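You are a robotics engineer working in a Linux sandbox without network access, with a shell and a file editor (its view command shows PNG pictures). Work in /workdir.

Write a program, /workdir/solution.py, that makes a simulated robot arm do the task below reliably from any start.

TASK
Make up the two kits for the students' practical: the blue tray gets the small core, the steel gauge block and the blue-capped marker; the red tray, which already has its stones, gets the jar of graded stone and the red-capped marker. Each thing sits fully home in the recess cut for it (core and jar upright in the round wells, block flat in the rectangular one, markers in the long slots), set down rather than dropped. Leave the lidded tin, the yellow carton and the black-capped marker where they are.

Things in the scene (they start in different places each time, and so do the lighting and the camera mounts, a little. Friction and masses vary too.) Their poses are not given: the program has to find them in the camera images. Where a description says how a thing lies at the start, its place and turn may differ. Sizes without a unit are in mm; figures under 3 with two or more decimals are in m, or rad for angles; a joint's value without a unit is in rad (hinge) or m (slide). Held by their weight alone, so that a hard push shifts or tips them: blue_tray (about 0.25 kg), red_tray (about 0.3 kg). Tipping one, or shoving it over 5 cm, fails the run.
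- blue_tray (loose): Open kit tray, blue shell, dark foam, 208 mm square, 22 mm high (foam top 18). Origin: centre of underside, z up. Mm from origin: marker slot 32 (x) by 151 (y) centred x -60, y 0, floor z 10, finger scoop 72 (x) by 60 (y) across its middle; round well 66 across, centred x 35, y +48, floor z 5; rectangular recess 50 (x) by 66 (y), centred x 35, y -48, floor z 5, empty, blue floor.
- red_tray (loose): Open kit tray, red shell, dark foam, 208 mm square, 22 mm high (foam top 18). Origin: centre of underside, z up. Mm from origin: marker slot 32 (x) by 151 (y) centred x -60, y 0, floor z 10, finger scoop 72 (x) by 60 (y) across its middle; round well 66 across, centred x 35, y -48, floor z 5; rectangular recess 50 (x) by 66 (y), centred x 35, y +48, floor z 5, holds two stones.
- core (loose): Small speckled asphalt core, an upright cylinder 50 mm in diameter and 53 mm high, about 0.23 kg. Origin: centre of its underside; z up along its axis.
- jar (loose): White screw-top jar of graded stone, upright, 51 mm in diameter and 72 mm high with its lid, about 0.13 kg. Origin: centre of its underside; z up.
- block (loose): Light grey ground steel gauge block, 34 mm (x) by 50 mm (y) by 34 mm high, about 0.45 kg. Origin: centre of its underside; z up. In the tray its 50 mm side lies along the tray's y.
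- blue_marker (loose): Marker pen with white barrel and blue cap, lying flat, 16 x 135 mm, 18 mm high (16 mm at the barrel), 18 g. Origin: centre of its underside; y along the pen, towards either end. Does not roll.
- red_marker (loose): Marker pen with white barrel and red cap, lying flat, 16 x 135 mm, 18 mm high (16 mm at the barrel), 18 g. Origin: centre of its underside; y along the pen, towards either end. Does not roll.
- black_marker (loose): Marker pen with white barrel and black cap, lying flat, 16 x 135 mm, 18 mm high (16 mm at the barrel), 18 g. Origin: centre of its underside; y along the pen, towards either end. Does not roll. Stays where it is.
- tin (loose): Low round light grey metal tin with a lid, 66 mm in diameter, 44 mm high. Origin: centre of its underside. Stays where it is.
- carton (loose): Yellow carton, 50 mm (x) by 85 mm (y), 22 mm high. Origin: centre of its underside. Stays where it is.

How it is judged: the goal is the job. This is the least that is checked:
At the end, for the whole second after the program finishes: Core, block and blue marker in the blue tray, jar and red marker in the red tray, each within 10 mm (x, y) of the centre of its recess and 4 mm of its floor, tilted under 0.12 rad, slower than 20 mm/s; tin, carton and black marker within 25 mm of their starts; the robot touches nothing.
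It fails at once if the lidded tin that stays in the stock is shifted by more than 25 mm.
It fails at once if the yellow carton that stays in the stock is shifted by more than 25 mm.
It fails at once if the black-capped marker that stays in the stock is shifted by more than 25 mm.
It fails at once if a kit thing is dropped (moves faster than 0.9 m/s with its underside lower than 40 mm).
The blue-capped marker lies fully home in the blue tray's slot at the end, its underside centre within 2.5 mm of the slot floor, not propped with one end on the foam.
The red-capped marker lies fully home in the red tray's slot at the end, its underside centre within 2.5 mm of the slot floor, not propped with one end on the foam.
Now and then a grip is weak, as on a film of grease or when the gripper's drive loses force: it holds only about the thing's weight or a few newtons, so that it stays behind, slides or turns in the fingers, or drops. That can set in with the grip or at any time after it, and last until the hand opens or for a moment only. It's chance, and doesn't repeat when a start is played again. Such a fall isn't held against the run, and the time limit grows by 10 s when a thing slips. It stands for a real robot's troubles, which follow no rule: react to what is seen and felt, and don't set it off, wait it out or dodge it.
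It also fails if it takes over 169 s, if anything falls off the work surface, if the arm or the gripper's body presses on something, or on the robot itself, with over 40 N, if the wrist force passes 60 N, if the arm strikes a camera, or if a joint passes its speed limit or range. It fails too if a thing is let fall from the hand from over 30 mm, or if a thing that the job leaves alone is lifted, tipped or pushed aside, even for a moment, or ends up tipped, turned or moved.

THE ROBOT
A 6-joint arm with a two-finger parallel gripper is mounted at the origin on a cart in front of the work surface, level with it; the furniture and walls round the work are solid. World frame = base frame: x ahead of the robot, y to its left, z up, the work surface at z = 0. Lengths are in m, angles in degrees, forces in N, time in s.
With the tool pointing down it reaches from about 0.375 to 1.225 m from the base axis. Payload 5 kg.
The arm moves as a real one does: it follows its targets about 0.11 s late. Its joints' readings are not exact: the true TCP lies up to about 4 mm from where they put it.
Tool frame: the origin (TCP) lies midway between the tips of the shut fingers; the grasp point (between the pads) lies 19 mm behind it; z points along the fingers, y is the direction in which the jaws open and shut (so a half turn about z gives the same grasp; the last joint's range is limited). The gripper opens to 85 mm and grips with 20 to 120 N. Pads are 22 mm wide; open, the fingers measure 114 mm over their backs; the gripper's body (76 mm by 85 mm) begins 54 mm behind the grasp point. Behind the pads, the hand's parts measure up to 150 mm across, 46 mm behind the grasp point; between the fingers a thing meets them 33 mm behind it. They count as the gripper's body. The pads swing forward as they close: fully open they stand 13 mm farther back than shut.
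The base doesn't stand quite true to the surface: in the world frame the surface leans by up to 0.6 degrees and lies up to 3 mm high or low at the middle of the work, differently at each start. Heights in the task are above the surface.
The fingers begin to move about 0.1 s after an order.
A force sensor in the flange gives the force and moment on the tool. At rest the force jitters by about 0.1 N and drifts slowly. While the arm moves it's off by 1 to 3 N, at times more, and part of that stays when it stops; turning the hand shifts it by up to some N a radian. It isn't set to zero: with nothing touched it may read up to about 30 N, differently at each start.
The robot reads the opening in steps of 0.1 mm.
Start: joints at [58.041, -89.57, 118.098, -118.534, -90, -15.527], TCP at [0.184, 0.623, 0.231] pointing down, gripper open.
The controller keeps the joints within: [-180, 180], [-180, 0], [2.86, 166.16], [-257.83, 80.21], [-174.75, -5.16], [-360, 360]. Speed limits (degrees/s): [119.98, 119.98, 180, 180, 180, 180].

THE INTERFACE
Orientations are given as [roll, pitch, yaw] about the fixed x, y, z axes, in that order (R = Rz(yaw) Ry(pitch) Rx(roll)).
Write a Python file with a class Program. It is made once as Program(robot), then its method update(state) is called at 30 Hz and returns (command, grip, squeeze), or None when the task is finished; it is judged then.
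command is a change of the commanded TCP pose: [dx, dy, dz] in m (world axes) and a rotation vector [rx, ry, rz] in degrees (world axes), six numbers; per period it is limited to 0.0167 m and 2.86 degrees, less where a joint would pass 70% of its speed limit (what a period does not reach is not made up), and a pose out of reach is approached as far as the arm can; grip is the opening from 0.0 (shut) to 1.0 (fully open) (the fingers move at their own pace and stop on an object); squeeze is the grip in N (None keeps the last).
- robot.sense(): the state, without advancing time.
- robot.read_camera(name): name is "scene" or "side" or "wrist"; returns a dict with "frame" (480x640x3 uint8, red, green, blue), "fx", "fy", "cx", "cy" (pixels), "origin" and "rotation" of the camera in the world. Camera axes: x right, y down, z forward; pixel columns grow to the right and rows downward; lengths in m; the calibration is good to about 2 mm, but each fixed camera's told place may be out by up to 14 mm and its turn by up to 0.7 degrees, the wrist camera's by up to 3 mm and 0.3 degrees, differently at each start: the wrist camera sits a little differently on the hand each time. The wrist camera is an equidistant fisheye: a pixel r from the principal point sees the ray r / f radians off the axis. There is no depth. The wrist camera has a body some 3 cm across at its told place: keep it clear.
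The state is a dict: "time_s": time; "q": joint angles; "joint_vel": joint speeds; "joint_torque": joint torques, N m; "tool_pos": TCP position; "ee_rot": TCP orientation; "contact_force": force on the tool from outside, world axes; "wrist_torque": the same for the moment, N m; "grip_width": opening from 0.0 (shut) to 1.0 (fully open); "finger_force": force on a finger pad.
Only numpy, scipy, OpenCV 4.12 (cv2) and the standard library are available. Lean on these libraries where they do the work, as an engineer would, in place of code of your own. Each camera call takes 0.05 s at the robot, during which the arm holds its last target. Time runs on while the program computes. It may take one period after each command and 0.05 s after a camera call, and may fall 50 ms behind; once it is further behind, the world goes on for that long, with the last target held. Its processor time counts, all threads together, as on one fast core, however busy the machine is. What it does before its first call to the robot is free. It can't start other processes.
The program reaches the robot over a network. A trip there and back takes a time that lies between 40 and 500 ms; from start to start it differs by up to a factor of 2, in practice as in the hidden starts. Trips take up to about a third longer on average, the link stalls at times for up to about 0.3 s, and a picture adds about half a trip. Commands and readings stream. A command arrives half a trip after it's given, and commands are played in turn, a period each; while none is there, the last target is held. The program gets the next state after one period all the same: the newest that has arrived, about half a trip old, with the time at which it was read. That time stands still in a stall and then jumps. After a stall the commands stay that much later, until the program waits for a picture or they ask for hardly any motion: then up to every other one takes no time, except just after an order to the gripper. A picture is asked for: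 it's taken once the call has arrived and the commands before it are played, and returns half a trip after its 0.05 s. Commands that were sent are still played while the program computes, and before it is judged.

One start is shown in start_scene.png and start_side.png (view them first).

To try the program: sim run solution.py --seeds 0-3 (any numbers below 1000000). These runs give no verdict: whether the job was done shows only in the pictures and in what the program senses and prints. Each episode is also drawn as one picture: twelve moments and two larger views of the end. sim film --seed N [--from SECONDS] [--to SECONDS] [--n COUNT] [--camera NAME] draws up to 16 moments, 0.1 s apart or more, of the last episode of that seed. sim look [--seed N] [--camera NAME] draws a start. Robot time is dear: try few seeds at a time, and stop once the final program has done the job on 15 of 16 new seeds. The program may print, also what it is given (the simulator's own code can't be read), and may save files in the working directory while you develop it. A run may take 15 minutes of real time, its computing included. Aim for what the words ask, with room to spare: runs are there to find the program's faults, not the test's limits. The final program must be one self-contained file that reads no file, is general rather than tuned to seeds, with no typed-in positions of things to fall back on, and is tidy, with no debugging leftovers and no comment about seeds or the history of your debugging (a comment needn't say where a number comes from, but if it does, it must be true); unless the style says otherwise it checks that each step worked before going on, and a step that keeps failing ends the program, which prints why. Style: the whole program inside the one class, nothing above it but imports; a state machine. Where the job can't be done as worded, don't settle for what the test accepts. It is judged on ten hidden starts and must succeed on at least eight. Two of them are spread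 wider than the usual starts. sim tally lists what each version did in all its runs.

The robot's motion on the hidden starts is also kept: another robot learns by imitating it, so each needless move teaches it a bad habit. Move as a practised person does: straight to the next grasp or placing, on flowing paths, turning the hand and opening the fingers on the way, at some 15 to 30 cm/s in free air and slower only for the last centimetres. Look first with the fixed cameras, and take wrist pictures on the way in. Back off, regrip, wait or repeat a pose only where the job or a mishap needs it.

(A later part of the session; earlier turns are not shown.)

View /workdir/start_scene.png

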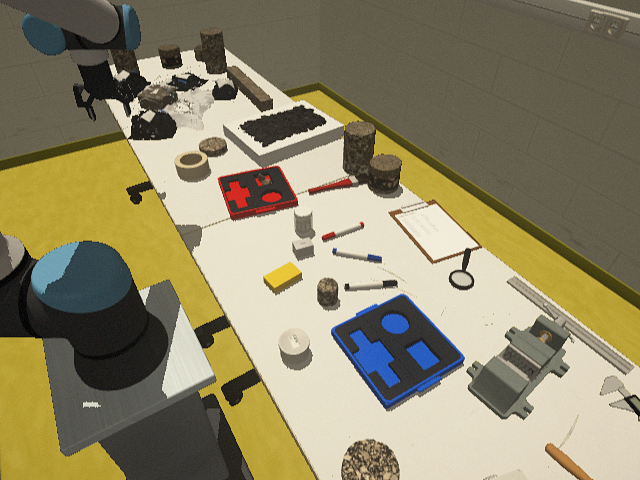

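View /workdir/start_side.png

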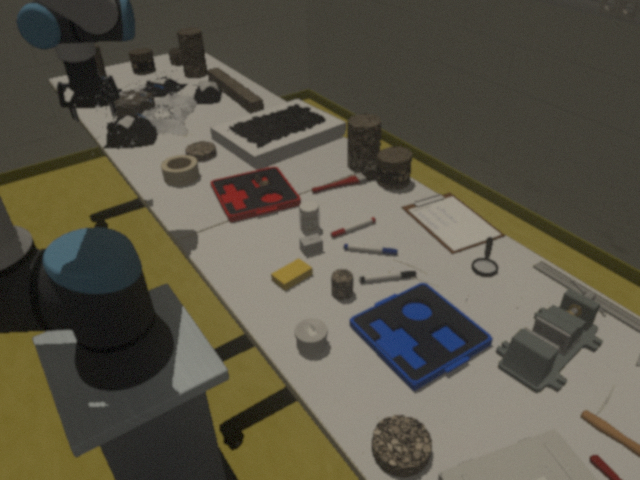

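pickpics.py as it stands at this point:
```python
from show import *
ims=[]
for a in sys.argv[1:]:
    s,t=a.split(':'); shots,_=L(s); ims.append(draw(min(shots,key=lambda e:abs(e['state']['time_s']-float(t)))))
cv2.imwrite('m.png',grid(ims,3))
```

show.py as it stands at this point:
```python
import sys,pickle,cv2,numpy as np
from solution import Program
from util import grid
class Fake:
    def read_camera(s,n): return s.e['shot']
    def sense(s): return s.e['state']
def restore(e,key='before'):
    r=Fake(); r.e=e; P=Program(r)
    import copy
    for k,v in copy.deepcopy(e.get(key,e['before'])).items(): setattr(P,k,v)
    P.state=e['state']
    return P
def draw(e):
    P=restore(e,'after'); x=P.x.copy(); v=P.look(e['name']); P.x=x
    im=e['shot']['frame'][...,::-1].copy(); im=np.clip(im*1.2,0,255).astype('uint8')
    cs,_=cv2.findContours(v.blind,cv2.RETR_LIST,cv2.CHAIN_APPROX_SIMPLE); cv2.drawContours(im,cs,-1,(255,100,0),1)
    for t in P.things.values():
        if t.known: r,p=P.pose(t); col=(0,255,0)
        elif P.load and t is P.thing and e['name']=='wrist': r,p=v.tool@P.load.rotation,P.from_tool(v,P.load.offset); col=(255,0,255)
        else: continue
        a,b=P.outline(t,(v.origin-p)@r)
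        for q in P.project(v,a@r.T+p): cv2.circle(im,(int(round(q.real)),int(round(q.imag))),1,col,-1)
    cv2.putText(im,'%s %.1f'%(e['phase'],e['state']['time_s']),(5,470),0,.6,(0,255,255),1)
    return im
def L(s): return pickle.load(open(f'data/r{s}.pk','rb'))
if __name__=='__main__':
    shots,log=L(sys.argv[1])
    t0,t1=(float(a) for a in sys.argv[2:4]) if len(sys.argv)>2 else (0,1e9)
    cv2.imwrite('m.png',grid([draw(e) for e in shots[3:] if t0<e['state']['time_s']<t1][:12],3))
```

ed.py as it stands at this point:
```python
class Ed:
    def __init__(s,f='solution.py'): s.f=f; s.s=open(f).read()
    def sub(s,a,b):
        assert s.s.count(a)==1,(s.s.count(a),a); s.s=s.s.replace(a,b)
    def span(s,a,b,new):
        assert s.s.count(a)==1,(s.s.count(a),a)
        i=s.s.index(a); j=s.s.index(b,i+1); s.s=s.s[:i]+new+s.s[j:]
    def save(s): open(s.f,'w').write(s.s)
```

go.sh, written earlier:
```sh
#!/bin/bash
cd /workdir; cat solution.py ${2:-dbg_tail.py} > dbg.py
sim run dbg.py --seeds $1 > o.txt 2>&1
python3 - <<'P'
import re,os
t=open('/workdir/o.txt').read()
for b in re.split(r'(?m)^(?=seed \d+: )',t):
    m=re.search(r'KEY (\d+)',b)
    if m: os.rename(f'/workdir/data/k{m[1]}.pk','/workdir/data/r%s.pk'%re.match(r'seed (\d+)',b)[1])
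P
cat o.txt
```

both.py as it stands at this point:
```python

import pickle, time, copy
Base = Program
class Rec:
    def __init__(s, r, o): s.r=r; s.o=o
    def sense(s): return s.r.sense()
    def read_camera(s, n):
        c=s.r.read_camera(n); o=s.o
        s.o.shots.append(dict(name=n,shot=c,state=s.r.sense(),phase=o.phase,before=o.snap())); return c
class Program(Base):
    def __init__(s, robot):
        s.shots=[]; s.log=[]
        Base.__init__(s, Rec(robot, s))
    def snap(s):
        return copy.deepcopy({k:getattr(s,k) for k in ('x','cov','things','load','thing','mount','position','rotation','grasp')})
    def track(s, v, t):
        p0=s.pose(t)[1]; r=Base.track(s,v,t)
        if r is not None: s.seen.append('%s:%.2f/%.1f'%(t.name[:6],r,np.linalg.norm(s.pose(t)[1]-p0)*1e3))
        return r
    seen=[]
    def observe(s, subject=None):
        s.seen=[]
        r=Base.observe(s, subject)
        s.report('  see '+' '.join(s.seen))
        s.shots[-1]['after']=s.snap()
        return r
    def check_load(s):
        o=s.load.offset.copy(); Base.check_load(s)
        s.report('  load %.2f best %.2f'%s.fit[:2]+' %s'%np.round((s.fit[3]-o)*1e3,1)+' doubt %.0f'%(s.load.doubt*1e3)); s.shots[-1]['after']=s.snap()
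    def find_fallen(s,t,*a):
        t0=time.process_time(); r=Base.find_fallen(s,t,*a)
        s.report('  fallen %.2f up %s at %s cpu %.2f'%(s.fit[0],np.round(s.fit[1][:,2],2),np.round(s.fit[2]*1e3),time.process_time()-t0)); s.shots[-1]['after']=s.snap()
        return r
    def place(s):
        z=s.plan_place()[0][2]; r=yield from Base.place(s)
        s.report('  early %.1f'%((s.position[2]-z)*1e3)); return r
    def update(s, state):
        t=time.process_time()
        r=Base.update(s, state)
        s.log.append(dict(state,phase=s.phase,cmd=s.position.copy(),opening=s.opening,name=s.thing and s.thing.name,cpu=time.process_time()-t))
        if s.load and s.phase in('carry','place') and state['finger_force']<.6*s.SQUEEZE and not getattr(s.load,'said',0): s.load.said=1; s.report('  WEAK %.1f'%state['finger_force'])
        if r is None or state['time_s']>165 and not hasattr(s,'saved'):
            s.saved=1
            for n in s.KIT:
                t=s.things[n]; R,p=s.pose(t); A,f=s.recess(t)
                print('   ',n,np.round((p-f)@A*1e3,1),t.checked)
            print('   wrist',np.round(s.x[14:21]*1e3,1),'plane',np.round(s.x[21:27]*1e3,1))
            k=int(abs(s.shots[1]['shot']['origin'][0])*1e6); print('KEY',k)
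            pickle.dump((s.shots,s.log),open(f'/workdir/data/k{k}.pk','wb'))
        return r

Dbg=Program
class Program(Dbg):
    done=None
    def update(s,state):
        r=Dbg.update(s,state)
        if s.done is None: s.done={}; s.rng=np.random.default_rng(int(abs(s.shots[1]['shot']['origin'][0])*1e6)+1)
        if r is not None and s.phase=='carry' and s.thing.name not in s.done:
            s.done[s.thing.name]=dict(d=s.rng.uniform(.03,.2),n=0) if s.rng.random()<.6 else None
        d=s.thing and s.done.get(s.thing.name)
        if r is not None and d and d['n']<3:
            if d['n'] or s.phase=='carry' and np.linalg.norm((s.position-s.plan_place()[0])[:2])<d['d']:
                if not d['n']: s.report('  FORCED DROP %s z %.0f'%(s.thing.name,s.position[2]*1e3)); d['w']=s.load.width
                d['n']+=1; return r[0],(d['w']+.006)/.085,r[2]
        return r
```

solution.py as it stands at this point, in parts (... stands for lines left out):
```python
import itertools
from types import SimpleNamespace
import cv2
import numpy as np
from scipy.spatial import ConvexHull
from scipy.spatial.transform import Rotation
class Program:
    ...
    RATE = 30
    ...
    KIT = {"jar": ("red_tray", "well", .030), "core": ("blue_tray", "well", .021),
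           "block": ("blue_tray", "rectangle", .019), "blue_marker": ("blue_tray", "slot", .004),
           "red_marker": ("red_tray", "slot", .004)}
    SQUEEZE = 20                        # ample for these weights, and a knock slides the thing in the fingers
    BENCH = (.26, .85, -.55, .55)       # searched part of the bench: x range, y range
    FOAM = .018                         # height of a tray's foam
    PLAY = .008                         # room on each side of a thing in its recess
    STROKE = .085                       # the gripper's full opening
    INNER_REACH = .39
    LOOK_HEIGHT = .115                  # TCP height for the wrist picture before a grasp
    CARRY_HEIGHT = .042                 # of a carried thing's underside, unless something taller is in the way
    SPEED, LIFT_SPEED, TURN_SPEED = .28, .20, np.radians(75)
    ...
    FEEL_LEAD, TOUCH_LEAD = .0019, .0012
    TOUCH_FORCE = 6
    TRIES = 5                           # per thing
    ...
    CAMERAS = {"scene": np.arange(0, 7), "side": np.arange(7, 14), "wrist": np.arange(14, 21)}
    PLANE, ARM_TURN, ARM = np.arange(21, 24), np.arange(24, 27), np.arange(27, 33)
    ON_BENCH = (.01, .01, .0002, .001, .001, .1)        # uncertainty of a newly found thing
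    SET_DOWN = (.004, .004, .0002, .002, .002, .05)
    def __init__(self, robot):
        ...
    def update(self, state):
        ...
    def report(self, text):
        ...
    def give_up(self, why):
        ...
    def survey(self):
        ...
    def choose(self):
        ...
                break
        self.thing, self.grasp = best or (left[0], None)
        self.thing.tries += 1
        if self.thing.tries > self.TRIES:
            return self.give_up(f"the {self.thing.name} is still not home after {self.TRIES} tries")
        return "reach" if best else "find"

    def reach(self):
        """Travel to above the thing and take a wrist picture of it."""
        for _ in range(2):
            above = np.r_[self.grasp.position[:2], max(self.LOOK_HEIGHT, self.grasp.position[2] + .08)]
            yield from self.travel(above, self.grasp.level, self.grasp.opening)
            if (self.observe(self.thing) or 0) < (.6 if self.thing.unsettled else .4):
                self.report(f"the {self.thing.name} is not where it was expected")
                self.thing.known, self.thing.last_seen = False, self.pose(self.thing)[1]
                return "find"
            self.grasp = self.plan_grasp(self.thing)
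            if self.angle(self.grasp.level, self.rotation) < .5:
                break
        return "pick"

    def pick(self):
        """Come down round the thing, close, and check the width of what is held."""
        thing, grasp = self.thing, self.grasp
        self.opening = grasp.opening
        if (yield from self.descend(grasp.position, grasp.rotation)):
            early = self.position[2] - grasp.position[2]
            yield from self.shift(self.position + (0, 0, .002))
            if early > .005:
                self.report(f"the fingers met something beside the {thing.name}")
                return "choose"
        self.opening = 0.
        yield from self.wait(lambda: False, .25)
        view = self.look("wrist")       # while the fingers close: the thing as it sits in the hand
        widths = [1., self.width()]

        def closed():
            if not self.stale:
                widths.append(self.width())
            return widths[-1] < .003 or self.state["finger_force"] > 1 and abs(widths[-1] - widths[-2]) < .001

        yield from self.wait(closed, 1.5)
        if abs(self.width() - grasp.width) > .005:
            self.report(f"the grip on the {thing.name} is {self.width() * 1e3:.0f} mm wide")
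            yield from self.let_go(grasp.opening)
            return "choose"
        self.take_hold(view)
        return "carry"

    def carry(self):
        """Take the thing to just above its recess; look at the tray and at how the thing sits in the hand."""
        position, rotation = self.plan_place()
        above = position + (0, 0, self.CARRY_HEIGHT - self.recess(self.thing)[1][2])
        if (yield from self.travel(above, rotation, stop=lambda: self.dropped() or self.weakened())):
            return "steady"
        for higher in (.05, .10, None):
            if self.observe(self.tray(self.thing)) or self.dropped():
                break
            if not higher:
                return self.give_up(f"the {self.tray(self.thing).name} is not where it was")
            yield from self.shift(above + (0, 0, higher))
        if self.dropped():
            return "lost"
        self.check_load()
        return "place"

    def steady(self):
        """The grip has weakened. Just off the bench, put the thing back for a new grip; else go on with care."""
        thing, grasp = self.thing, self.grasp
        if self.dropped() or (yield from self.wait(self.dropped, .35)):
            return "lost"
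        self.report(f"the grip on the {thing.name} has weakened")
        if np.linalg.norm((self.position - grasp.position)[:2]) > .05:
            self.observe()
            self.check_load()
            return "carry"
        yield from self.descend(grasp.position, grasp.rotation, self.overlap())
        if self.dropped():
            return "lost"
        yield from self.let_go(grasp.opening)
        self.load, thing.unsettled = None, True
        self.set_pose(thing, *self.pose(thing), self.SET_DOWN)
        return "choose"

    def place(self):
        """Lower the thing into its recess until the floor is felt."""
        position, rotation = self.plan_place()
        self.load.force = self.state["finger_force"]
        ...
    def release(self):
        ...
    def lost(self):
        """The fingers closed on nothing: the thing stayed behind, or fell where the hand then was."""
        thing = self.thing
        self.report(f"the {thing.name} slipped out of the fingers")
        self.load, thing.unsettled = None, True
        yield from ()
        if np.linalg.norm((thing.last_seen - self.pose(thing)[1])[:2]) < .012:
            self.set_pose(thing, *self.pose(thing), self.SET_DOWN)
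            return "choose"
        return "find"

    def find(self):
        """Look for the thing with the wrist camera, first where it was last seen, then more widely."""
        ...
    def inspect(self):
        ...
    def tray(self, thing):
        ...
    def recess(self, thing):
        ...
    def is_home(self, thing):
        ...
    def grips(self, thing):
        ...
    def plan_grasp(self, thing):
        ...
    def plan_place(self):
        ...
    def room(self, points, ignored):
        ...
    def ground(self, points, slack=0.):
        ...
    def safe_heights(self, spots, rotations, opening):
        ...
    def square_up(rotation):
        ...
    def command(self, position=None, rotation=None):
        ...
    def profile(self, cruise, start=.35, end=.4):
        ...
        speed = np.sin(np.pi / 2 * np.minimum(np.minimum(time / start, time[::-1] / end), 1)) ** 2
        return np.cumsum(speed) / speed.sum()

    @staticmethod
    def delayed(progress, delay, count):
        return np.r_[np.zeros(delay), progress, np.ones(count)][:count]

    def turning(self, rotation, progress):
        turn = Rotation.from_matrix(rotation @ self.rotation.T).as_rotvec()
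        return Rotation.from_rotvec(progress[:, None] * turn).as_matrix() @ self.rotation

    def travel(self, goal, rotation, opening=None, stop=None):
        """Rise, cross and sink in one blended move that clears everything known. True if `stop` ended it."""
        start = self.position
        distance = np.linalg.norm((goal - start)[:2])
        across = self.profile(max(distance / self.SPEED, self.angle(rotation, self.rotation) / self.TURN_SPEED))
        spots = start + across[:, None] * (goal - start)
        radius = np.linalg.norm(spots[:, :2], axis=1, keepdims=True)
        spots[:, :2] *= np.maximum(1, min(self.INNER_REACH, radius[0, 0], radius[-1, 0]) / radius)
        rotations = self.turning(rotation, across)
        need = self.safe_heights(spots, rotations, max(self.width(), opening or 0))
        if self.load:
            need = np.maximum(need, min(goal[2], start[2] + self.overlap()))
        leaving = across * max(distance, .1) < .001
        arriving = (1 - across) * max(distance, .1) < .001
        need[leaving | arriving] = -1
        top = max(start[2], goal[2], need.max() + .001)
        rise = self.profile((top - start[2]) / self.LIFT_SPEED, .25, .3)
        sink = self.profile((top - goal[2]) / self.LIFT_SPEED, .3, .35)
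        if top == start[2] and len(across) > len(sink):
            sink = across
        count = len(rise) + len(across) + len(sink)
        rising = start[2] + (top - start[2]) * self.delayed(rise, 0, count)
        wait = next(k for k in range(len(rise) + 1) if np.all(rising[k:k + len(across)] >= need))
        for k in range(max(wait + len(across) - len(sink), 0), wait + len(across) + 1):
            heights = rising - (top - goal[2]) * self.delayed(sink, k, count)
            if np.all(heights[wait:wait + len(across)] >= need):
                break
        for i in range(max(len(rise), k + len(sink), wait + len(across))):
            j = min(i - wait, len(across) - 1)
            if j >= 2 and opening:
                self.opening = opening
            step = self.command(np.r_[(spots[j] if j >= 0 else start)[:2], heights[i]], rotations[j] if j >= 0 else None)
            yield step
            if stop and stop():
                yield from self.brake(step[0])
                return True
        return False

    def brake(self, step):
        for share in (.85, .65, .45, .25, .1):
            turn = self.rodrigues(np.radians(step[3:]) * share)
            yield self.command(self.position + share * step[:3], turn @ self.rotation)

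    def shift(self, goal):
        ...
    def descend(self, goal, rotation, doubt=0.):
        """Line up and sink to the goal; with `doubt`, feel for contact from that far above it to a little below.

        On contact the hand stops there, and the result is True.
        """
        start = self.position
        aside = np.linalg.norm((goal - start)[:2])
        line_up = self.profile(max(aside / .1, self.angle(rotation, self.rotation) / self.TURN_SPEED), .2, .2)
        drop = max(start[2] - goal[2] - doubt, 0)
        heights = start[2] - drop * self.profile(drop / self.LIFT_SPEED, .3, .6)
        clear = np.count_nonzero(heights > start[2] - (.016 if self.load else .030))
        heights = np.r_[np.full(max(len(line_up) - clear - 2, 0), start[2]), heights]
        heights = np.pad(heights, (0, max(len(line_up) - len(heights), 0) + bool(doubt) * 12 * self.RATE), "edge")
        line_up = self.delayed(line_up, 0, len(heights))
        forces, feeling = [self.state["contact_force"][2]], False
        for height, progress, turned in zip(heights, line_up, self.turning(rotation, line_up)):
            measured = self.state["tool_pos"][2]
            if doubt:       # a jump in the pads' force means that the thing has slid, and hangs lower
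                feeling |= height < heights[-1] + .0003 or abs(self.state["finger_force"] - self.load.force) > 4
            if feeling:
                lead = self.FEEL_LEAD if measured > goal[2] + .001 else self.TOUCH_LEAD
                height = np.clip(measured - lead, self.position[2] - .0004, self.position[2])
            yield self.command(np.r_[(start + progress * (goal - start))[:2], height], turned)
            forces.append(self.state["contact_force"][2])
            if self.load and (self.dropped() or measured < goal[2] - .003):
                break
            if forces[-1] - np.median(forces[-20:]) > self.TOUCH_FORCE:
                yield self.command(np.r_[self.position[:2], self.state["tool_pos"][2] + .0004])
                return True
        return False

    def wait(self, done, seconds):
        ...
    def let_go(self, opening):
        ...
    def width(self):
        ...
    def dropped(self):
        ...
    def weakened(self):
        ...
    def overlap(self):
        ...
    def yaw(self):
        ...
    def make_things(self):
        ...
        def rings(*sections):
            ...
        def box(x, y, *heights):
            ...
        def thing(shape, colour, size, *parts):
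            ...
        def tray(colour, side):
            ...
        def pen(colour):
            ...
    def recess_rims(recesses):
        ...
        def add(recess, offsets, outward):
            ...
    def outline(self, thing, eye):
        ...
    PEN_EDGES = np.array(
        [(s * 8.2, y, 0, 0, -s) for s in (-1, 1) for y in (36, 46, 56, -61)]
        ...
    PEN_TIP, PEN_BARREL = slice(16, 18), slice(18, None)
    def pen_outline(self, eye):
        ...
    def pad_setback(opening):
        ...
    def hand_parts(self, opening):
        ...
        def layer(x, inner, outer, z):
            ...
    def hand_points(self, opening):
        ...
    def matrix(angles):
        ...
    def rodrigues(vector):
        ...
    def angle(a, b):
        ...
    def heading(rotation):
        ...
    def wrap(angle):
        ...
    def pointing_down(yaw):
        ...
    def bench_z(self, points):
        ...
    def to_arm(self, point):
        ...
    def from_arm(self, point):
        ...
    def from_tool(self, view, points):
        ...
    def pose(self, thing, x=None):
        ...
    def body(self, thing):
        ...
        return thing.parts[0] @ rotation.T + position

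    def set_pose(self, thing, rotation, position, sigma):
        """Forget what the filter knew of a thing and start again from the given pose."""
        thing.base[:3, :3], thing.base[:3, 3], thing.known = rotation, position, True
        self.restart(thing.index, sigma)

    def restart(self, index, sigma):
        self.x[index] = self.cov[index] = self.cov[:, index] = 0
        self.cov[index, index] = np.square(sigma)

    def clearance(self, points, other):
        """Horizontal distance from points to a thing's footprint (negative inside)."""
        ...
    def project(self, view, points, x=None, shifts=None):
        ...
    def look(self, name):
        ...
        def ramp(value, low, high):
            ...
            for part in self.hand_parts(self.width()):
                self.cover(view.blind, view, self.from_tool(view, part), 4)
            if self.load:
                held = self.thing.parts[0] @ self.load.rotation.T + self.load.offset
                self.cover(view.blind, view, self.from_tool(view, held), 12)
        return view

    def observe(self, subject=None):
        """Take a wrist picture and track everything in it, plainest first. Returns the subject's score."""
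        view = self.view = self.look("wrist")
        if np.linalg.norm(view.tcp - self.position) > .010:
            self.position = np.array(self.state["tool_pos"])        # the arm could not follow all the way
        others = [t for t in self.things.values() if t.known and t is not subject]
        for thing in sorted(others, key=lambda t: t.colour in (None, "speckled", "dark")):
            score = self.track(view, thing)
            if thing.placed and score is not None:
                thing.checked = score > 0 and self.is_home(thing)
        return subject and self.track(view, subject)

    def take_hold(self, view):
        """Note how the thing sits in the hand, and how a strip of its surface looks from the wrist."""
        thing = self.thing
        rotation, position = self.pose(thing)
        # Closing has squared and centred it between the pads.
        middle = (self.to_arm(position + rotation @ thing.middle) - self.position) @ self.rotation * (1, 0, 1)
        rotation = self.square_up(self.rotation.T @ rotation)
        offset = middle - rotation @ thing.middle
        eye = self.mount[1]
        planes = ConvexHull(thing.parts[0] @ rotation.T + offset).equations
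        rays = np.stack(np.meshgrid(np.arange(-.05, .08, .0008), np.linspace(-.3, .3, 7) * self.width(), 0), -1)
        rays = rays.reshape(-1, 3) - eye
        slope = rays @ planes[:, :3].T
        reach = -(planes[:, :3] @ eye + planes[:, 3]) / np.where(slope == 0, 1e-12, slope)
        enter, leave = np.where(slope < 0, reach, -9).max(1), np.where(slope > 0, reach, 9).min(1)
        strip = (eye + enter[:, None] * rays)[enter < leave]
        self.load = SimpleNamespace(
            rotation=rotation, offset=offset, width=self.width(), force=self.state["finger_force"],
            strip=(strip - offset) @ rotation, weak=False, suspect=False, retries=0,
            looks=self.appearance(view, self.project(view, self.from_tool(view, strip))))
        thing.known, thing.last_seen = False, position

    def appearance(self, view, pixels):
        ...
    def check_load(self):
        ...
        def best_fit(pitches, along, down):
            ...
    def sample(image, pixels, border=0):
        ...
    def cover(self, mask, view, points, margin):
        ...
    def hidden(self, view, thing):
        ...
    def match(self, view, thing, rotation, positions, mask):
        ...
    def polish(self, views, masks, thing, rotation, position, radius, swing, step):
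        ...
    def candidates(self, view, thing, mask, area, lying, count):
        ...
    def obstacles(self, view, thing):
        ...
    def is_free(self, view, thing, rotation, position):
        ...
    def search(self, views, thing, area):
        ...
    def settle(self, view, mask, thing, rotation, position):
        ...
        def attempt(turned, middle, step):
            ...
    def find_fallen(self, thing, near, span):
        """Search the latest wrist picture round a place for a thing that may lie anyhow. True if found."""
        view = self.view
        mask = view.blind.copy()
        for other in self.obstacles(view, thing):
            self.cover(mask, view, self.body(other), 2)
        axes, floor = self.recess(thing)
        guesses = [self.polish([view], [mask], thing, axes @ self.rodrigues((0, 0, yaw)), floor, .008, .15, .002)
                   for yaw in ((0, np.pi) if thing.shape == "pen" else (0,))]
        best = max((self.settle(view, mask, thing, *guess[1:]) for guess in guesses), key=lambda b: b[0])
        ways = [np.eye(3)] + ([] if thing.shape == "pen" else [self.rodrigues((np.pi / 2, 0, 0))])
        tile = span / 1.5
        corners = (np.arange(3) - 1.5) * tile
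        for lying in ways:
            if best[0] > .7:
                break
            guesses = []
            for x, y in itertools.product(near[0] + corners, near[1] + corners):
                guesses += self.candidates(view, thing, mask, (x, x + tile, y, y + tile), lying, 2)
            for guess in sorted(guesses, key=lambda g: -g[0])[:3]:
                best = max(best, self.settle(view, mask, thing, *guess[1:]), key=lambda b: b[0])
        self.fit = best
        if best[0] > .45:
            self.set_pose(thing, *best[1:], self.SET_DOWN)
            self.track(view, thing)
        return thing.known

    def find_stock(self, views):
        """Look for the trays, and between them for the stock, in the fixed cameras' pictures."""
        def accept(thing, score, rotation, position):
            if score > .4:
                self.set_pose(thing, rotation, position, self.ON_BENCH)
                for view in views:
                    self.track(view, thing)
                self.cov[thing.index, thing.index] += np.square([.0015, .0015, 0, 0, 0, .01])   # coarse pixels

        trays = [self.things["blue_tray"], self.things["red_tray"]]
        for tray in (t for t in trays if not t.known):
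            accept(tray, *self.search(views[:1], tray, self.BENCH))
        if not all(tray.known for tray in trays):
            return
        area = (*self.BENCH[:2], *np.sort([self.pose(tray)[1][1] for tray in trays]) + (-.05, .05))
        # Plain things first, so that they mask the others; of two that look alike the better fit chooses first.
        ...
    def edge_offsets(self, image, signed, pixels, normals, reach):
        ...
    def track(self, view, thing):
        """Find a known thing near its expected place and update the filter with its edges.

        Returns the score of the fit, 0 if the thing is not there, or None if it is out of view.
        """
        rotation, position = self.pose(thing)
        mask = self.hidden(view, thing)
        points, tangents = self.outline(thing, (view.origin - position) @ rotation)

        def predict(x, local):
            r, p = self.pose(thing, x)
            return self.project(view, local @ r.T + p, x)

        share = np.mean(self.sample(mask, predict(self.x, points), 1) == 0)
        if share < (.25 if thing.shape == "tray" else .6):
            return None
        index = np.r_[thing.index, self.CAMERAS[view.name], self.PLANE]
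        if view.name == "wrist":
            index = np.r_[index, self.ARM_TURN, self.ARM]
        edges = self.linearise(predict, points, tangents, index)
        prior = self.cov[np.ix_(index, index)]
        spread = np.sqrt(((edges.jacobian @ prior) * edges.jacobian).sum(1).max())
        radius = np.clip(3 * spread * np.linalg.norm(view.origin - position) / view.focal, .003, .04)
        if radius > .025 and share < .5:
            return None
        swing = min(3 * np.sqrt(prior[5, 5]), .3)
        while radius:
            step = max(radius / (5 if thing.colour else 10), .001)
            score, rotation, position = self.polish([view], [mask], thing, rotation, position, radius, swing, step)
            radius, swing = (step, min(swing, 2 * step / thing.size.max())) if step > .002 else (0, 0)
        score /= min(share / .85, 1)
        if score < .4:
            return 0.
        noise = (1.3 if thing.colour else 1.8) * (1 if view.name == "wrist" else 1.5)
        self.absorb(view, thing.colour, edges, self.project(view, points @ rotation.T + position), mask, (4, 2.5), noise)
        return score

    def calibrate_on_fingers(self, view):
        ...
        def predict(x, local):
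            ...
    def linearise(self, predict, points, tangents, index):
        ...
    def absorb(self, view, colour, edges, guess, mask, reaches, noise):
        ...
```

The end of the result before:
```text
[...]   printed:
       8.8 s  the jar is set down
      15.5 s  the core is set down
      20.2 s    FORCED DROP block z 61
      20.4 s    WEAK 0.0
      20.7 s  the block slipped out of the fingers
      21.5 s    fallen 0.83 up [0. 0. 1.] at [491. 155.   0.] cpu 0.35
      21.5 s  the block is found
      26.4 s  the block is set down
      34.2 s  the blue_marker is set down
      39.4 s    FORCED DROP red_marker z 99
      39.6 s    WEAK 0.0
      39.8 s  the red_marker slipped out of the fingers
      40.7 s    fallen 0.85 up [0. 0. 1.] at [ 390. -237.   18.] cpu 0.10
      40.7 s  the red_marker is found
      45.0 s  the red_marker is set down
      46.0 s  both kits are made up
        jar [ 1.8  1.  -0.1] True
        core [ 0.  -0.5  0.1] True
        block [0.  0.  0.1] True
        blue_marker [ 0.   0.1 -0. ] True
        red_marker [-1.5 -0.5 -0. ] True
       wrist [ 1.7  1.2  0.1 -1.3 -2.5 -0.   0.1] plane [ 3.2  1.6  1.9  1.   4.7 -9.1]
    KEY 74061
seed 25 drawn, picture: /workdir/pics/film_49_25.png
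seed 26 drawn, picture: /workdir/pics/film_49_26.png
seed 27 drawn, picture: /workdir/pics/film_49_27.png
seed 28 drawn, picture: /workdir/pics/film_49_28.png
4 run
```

```bash
cd /workdir; python3 pickpics.py 25:16.7 25:18 25:22.5 27:8.2 27:10.8 27:30.7 26:7.7 27:36.2 27:61.1; grep -A32 "^seed 25:" o.txt | tail -22
```

View /workdir/m.png

View /workdir/pics/film_49_26.png

```text
      15.8 s  the core slipped out of the fingers
      16.7 s    see blue_t:0.00/0.0 block:0.84/0.2 black_:0.95/0.1
      16.7 s    fallen 0.86 up [-0.98 -0.15 -0.16] at [551. 292.  51.] cpu 0.52
      16.7 s  the core is found
      18.3 s    see blue_t:0.00/0.0 block:0.92/0.1 black_:0.97/0.2 core:0.92/0.5
      22.4 s    see block:0.78/0.3 blue_t:0.00/0.0
      23.3 s    see block:0.83/0.1 blue_t:0.00/0.0
      24.1 s    see tin:0.69/0.9 block:0.87/0.0 blue_t:0.00/0.0
      24.1 s  stopping: the blue_tray is not where it was
        jar [ 0.1  0.3 -0. ] True
        core [  6.9 -55.1  45.6] False
        block [ -35.2 -133.5   -5.1] False
        blue_marker [ 202.2 -287.3  -10. ] False
        red_marker [284.9 250.2 -10. ] False
       wrist [ 1.7 -1.3  0.4 -0.   1.9  3.6  0.2] plane [-0.3 -3.5 -5.1 -3.6 -0.4 -6.7]
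    KEY 75783
seed 26: ran (61.28 s, 1.92 s of it while the program computed)
  peaks (forces smoothed over 0.04 s; joint_speed as a share of its limit): {'wrist_N': 34.85, 'joint_speed': 0.41}
  printed:
       4.0 s    see red_tr:1.00/13.5 carton:0.88/4.1 blue_m:0.97/4.3 jar:0.84/1.7
       6.3 s    FORCED DROP jar z 67
       6.5 s    WEAK 0.0
```

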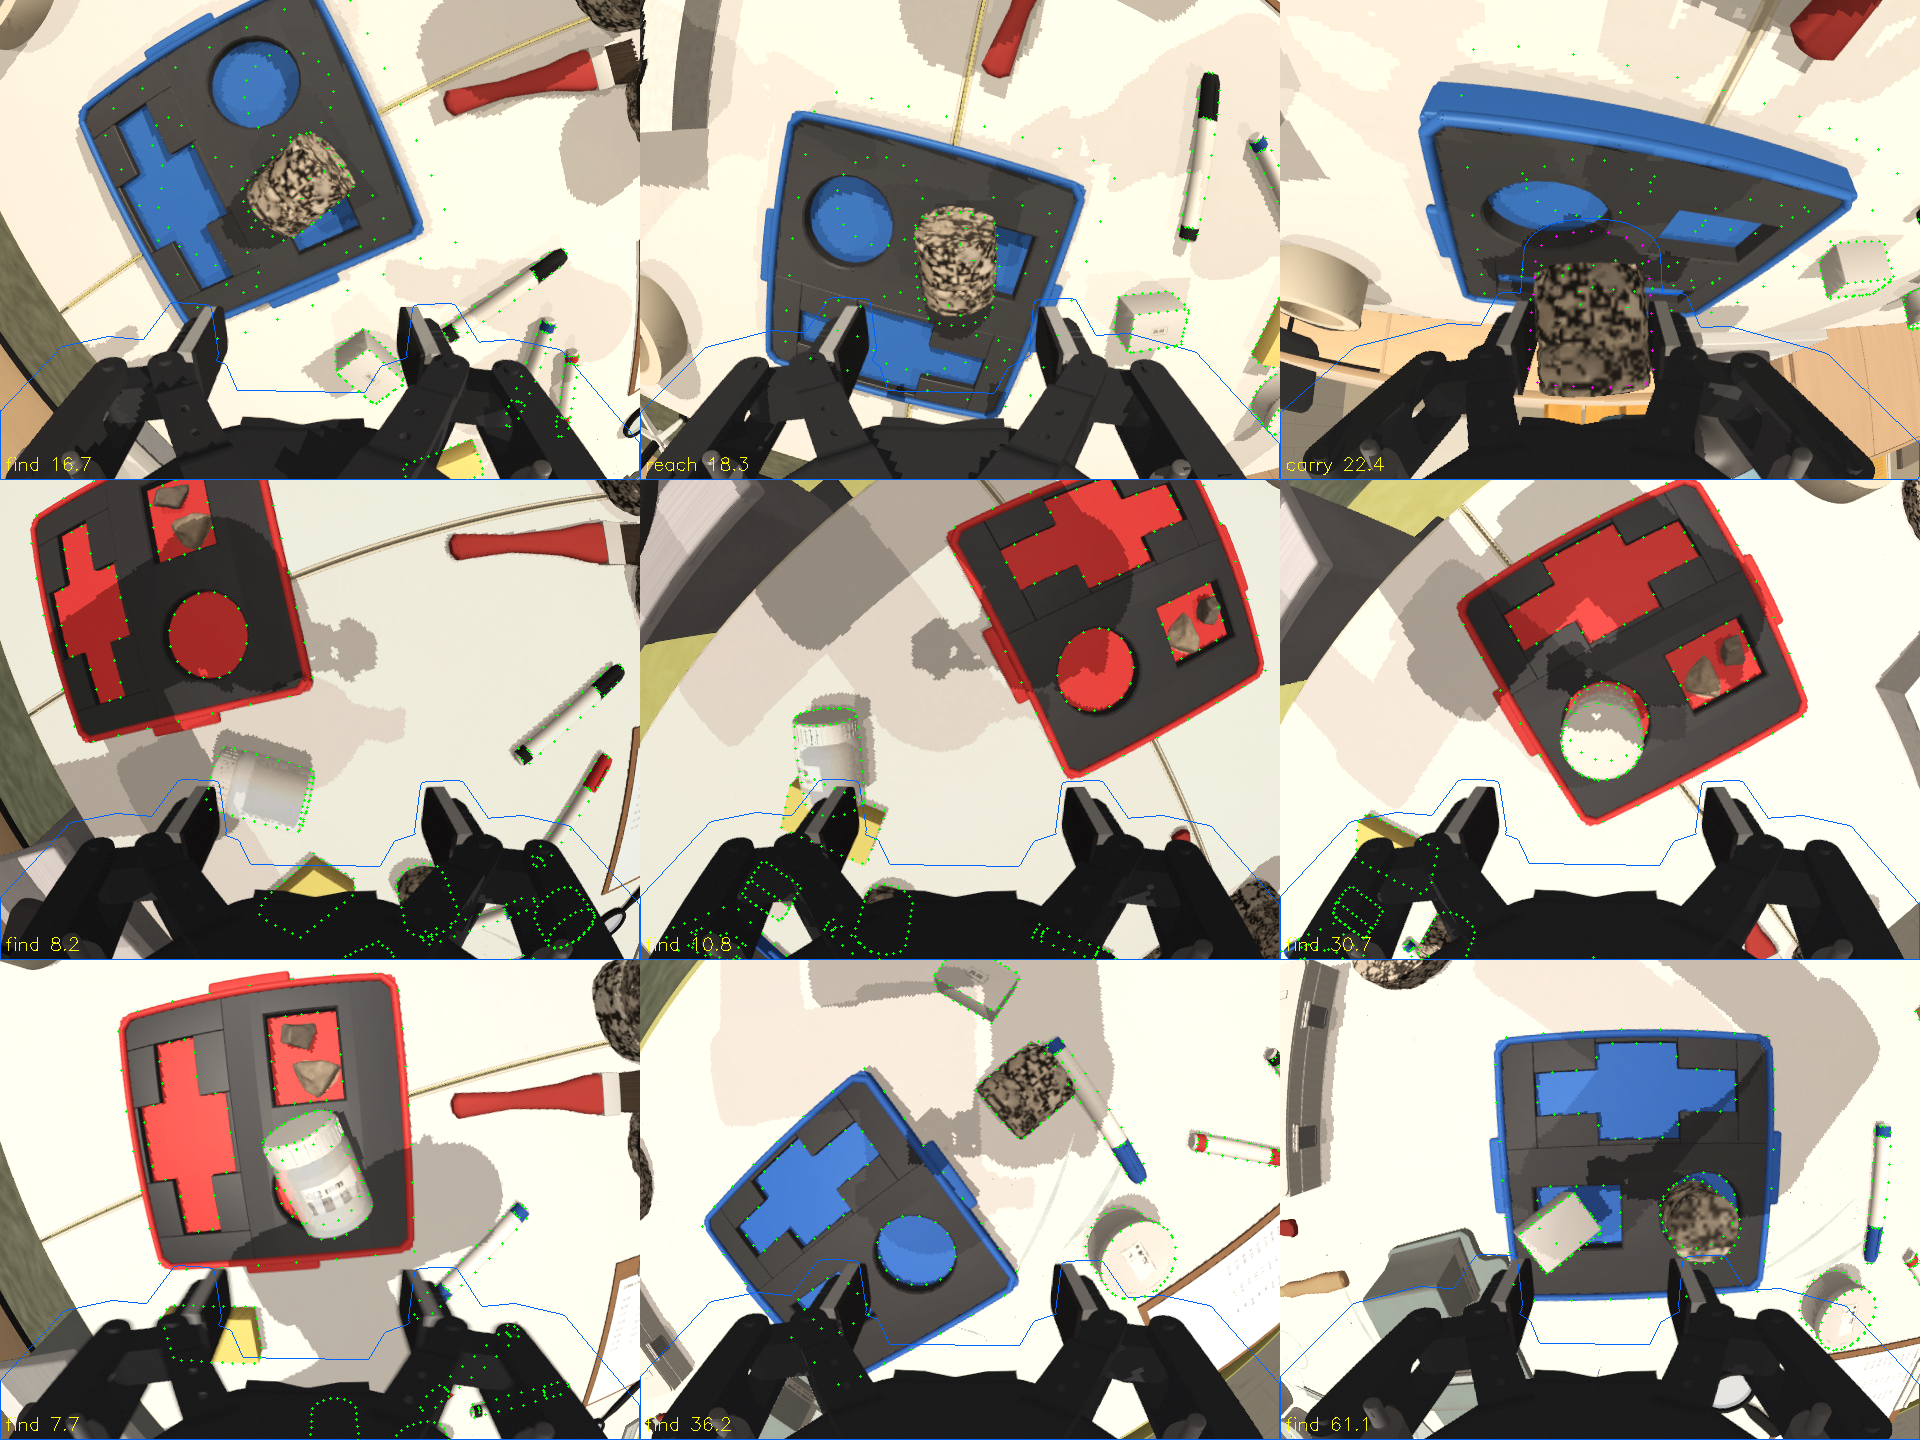

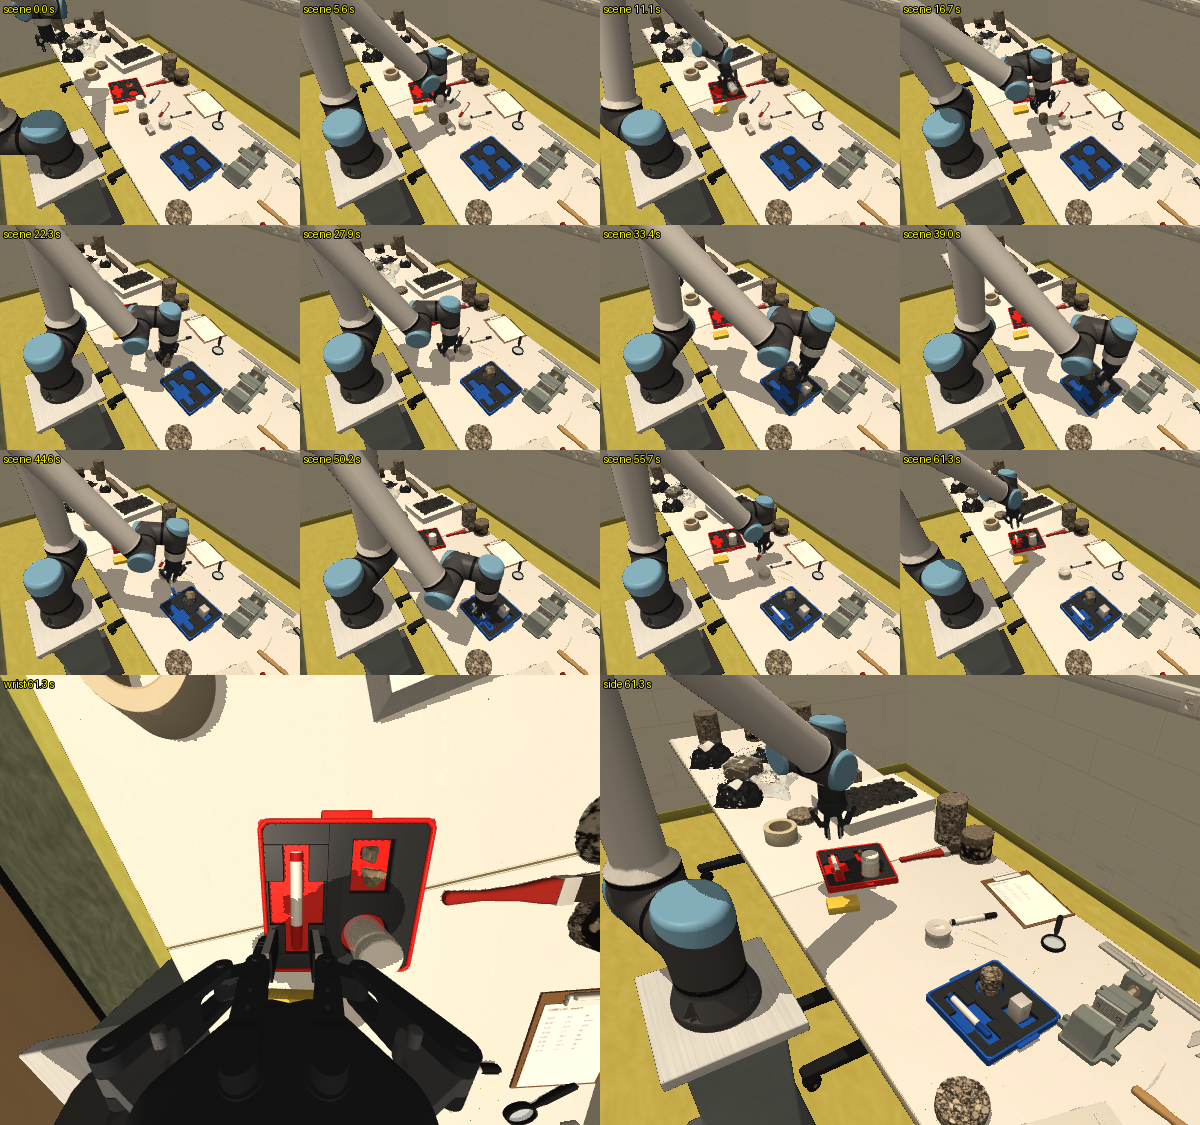

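```bash
cd /workdir; cat > lid.py <<'E'
from show import *
ims=[]
for s in (26,27):
    shots,_=L(s)
    for e in shots[3:]:
        P=restore(e,'after'); t=P.things['jar']; r,p=P.pose(t)
        if t.known and abs(r[2,2])<.7 and e['phase'] in('find','reach'):
            x=P.x.copy(); v=P.look('wrist'); P.x=x
            eye=(v.origin-p)@r; a0=np.arctan2(eye[1],eye[0]); Z,A=np.meshgrid(np.arange(-.008,.08,.0002),a0+np.linspace(-1.2,1.2,240))
            px=P.project(v,np.stack([.025*np.cos(A),.025*np.sin(A),Z],-1)@r.T+p)
            im=cv2.remap(e['shot']['frame'][...,::-1].copy(),px.real.astype('f'),px.imag.astype('f'),cv2.INTER_CUBIC)
            for z in range(0,73,12): cv2.line(im,((z+8)*5,0),((z+8)*5,10),(0,0,255))
            ims.append(cv2.normalize(im,None,0,255,cv2.NORM_MINMAX))
f=cv2.imread('pics/film_49_26.png')[930:1100,900:1120]; ims.append(cv2.resize(f,ims[0].shape[1::-1]))
cv2.imwrite('m.png',grid(ims,3))
E
python3 lid.py
```

View /workdir/m.png

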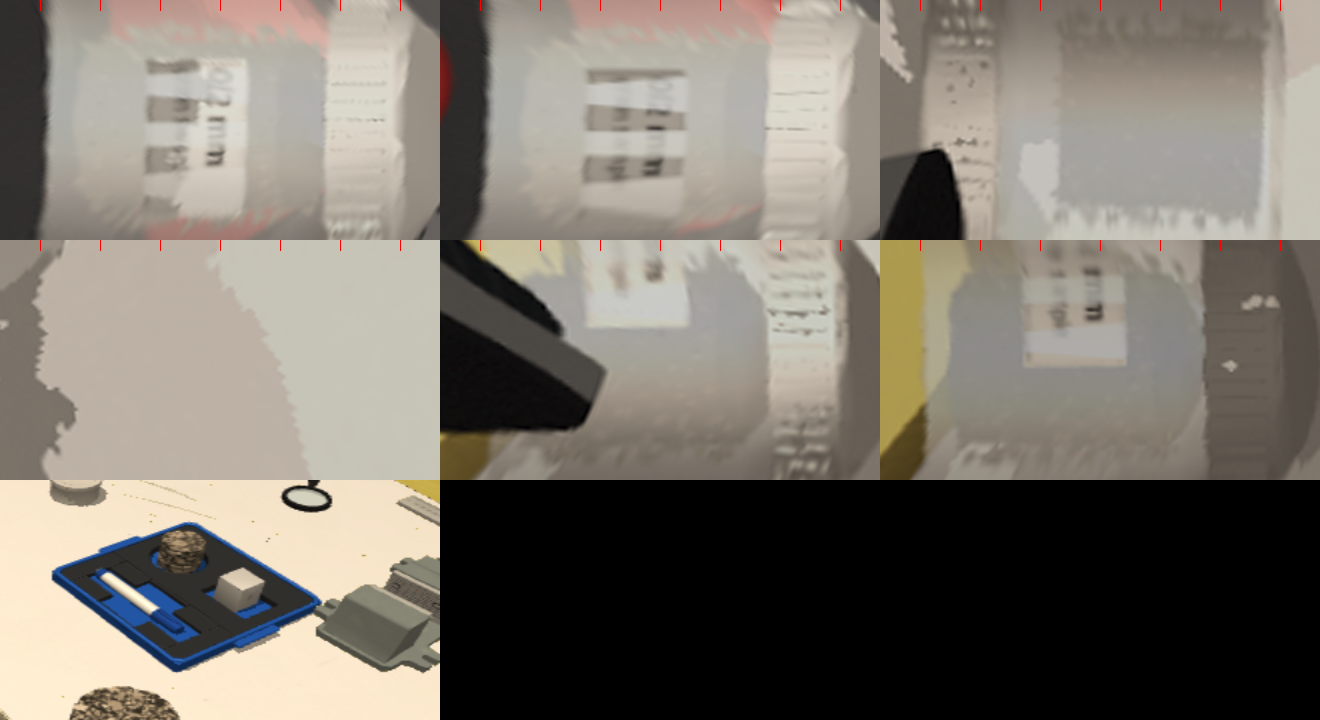

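```bash
cd /workdir; python3 - <<'E'
from ed import Ed
e=Ed()
e.span("    def reach(self):","    def pick(",'''    def reach(self):
        """Travel to above the thing and take a wrist picture; again if the plan changes or the thing still rolls."""
        thing = self.thing
        for _ in range(4):
            above = np.r_[self.grasp.position[:2], max(self.LOOK_HEIGHT, self.grasp.position[2] + .08)]
            yield from self.travel(above, self.grasp.level, self.grasp.opening)
            before = self.pose(thing)[1]
            if (self.observe(thing) or 0) < (.55 if thing.unsettled else .4):
                self.report(f"the {thing.name} is not where it was expected")
                thing.last_seen = before
                return "find"
            yield from self.catch_up()
            self.grasp = self.plan_grasp(thing)
            rotation, position = self.pose(thing)
            if rotation[2, 2] < .7 and np.linalg.norm(position - before) > .002:
                self.loosen(thing)
            elif self.angle(self.grasp.level, self.rotation) < .5:
                break
        return "pick"

''')
e.sub('''        yield from self.wait(closed, 1.5)
''','''        yield from self.wait(closed, 1.5)
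        yield from self.catch_up()
''')
e.sub('''        if self.dropped():
            return "lost"
        self.check_load()
        return "place"''','''        yield from self.catch_up()
        if self.dropped():
            return "lost"
        self.check_load()
        return "place"''')
e.sub('''            self.set_pose(thing, *self.pose(thing), self.SET_DOWN)
            return "choose"
        return "find"
''','''            self.set_pose(thing, *self.pose(thing), self.SET_DOWN)
            return "choose"
        for other in self.things.values():      # the fall may have nudged its neighbours
            if other.known and self.clearance(thing.last_seen, other) < .1:
                self.loosen(other)
        return "find"
''')
e.sub('''    def restart(self''','''    def loosen(self, thing, distance=.004):
        """Allow for a thing having been moved about that far over the bench."""
        self.cov[thing.index, thing.index] += np.square([distance, distance, 0, 0, 0, 8 * distance])

    def restart(self''')
e.sub("self.cov[thing.index, thing.index] += np.square([.0015, .0015, 0, 0, 0, .01])   # coarse pixels","self.loosen(thing, .0015)       # the fixed cameras' pixels are coarse")
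e.span("    def observe(","    def take_hold",'''    def observe(self, subject=None):
        """Take a wrist picture and track everything in it, plainest first. Returns the subject's score."""
        self.view = self.look("wrist")
        others = [t for t in self.things.values() if t.known and t is not subject]
        for thing in sorted(others, key=lambda t: t.colour in (None, "speckled", "dark")):
            score = self.follow(thing)
            if thing.placed and score is not None:
                thing.checked = score > 0 and self.is_home(thing)
        return subject and self.follow(subject)

    def follow(self, thing):
        """Track a thing in the latest wrist picture; if it is not at its place, see if it was pushed a little."""
        score = self.track(self.view, thing)
        if score == 0:
            before = self.x, self.cov.copy()
            self.loosen(thing, .013)
            score = self.track(self.view, thing) or 0
            if score < .6:
                (self.x, self.cov), score = before, 0
        return score

''')
e.sub("if radius > .025 and share < .5:","if radius > .025 and share < .4:")
e.sub('''    def brake(''','''    def catch_up(self):
        """If the arm could not follow all the way, let it come to rest and go on from where it is."""
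        rotation = self.matrix(self.state["ee_rot"])
        if np.linalg.norm(self.state["tool_pos"] - self.position) > .0013 or self.angle(rotation, self.rotation) > .01:
            yield from self.wait(lambda: not self.stale and np.abs(self.state["joint_vel"]).max() < .3, 1)
            self.position, self.rotation = np.array(self.state["tool_pos"]), self.matrix(self.state["ee_rot"])

    def brake(''')
e.sub('''    def turning(self''','''    def turn_time(self, rotation):
        """Tilting swings the whole arm round the TCP, so it is done more slowly than turning."""
        tilt = np.arccos(np.clip(rotation[:, 2] @ self.rotation[:, 2], -1, 1))
        return max(self.angle(rotation, self.rotation), 2.5 * tilt) / self.TURN_SPEED

    def turning(self''')
e.sub("distance / self.SPEED, self.angle(rotation, self.rotation) / self.TURN_SPEED","distance / self.SPEED, self.turn_time(rotation)")
e.sub("aside / .1, self.angle(rotation, self.rotation) / self.TURN_SPEED","aside / .1, self.turn_time(rotation)")
e.sub('''            self.track(view, thing)
        return thing.known
''','''            self.track(view, thing)
            if thing.name == "jar" and best[1][2, 2] < .7:
                self.find_lid(view, mask, thing)
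        return thing.known

    def find_lid(self, view, mask, jar):
        """Turn a toppled jar's pose end for end if the joint of its lid shows at the other end."""
        rotation, position = self.pose(jar)
        eye = (view.origin - position) @ rotation
        turn, along = np.meshgrid(np.arctan2(eye[1], eye[0]) + np.linspace(-.9, .9, 30), np.linspace(.054, .061, 8))

        def joint(heights):
            points = np.stack([.025 * np.cos(turn), .025 * np.sin(turn), heights], -1)
            pixels = self.project(view, points @ rotation.T + position)
            steps = np.diff(self.sample(view.contrast[None], pixels), axis=0) * (self.sample(mask, pixels[1:], 1) == 0)
            return np.abs(np.median(steps, axis=1)).max()

        if joint(jar.size[2] - along) > joint(along):
            self.set_pose(jar, rotation * (1, -1, -1), position + jar.size[2] * rotation[:, 2], self.SET_DOWN)
''')
e.sub("if self.observe(self.tray(self.thing)) or self.dropped():","if self.observe(self.tray(self.thing)) or self.dropped():")
e.save()
E
python3 - <<'E'
from show import *
for s in (26,27):
    shots,_=L(s)
    for e in shots[3:]:
        P=restore(e,'after'); t=P.things['jar']; r,p=P.pose(t)
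        if t.known and abs(r[2,2])<.7 and e['phase'] in('find','reach'):
            x=P.x.copy(); v=P.look('wrist'); P.x=x; P.find_lid(v,v.blind,t); print(s,e['state']['time_s'],'flipped' if P.pose(t)[0][:,2]@r[:,2]<0 else 'kept')
E
./go.sh 25,27,29,30 both.py | grep -v -E " see |early|load|WEAK"
```

```text
26 7.6833 kept
26 9.0833 kept
27 8.15 flipped
27 10.1833 flipped
27 10.8333 kept
27 12.3917 kept
seed 25: ran (78.53 s, 2.48 s of it while the program computed)
  peaks (forces smoothed over 0.04 s; joint_speed as a share of its limit): {'wrist_N': 25.5, 'joint_speed': 0.5}
  printed:
      10.5 s  the jar is set down
      15.6 s    FORCED DROP core z 69
      16.1 s  the core slipped out of the fingers
      17.0 s    fallen 0.79 up [-0.41 -0.    0.91] at [537. 288.  24.] cpu 0.24
      17.0 s  the core is found
      19.9 s  the grip on the core is 61 mm wide
      34.0 s  the core is set down
      35.1 s    fallen 0.84 up [-0.65 -0.76  0.  ] at [542. 381.  35.] cpu 0.33
      35.1 s  the core is found
      44.7 s  the core is set down
      47.0 s    fallen 0.81 up [-0.  0.  1.] at [528. 364.   5.] cpu 0.06
      47.0 s  the core is home
      50.6 s    FORCED DROP block z 59
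      51.1 s  the block slipped out of the fingers
      52.0 s    fallen 0.82 up [0. 0. 1.] at [515. 170.   0.] cpu 0.32
      52.0 s  the block is found
      58.0 s  the block is set down
      62.8 s    FORCED DROP blue_marker z 61
      63.3 s  the blue_marker slipped out of the fingers
      64.3 s    fallen 0.79 up [-0.  0.  1.] at [433. 327.  18.] cpu 0.07
      64.3 s  the blue_marker is found
      68.4 s  the blue_marker is set down
      76.0 s  the red_marker is set down
      77.0 s  both kits are made up
        jar [ 0.9  0.  -0.1] True
        core [ 2.2  2.8 -0.1] True
        block [ 2.5 -0.6 -0. ] True
        blue_marker [ 0.1  0.2 -0. ] True
        red_marker [ 1.2  0.5 -0. ] True
       wrist [ 2.  -1.1  0.4  0.3 -0.2  4.  -1.4] plane [ 1.4 -5.7 -1.2 -2.  -2.8 -6. ]
    KEY 75783
seed 27: stopped at 15.07 s: the arm or the gripper's body pressed on something with over 40 N (15.07 s, 2.22 s of it while the program computed)
  peaks (forces smoothed over 0.04 s; joint_speed as a share of its limit): {'wrist_N': 40.12, 'joint_speed': 0.41}
  printed:
       6.9 s    FORCED DROP jar z 72
       7.6 s  the grip on the jar has weakened
       8.3 s  the jar slipped out of the fingers
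       9.1 s    fallen 0.73 up [ 0.9  -0.43  0.  ] at [404. 202.  26.] cpu 0.97
       9.1 s  the jar is found
      11.3 s  the jar is not where it was expected
      12.0 s    fallen 0.71 up [-0.95  0.33 -0.01] at [423.  76.  26.] cpu 0.88
      12.0 s  the jar is found
seed 29: ran (56.28 s, 2.23 s of it while the program computed)
  peaks (forces smoothed over 0.04 s; joint_speed as a share of its limit): {'wrist_N': 23.54, 'joint_speed': 0.5}
  printed:
       7.3 s    FORCED DROP jar z 78
       7.8 s  the jar slipped out of the fingers
       8.6 s    fallen 0.81 up [-0.11  0.95  0.28] at [481. 308.  28.] cpu 0.90
       8.6 s  the jar is found
      17.1 s  the jar is set down
      21.4 s    FORCED DROP core z 60
      21.9 s  the core slipped out of the fingers
      22.8 s    fallen 0.98 up [0. 0. 1.] at [547. -72.   0.] cpu 0.19
      22.8 s  the core is found
      28.1 s  the core is set down
      32.3 s    FORCED DROP block z 95
      32.8 s  the block slipped out of the fingers
      33.6 s    fallen 0.91 up [0. 0. 1.] at [ 510. -232.   18.] cpu 0.31
      33.6 s  the block is found
      39.5 s  the block is set down
      46.5 s  the blue_marker is set down
      53.8 s  the red_marker is set down
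      54.9 s  both kits are made up
        jar [-2.8  2.4  0. ] True
        core [-1.2  0.7  0. ] True
        block [2.3 0.7 0. ] True
        blue_marker [ 0.   0.1 -0. ] True
        red_marker [ 2.9 -0.9 -0. ] True
       wrist [-0.4 -1.9  1.3 -0.1  1.1  1.7  1.8] plane [ 0.8 -2.3 -7.2  5.3  2.2 -9.1]
    KEY 107580
seed 30: stopped at 69.82 s: the force at the wrist passed 60 N (69.82 s, 2.68 s of it while the program computed)
  peaks (forces smoothed over 0.04 s; joint_speed as a share of its limit): {'wrist_N': 66.52, 'joint_speed': 0.55}
  printed:
       6.8 s    FORCED DROP jar z 75
       7.3 s  the jar slipped out of the fingers
       8.1 s    fallen 0.81 up [-0.27  0.96  0.  ] at [560. 229.  26.] cpu 0.89
       8.1 s  the jar is found
      22.4 s  the jar is set down
      26.3 s    FORCED DROP core z 16
      27.0 s  the grip on the core has weakened
      34.7 s  the core is set down
      39.9 s    FORCED DROP block z 91
      40.4 s  the block slipped out of the fingers
      41.1 s    fallen 0.87 up [0.07 0.24 0.97] at [ 557. -307.   13.] cpu 0.08
      41.1 s  the block is found
      46.1 s  the block is set down
      47.1 s    fallen 0.94 up [0. 0. 1.] at [ 558. -287.    5.] cpu 0.09
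      47.1 s  the block is home
      51.3 s    FORCED DROP blue_marker z 79
      51.7 s  the blue_marker slipped out of the fingers
      52.5 s    fallen 0.60 up [0. 0. 1.] at [ 458. -131.    0.] cpu 0.23
      52.5 s  the blue_marker is found
      59.7 s  the red_marker is set down
      62.3 s  the blue_marker is not where it was expected
      62.9 s    fallen 0.64 up [0. 0. 1.] at [ 574. -124.   22.] cpu 0.43
      62.9 s  the blue_marker is found
      65.5 s  the grip on the blue_marker is 0 mm wide
      66.9 s  the blue_marker is not where it was expected
      67.5 s    fallen 0.87 up [0. 0. 1.] at [ 557. -155.   22.] cpu 0.37
      67.5 s  the blue_marker is found
seed 25 drawn, picture: /workdir/pics/film_53_25.png
seed 27 drawn, picture: /workdir/pics/film_53_27.png
seed 29 drawn, picture: /workdir/pics/film_53_29.png
seed 30 drawn, picture: /workdir/pics/film_53_30.png
4 run
```

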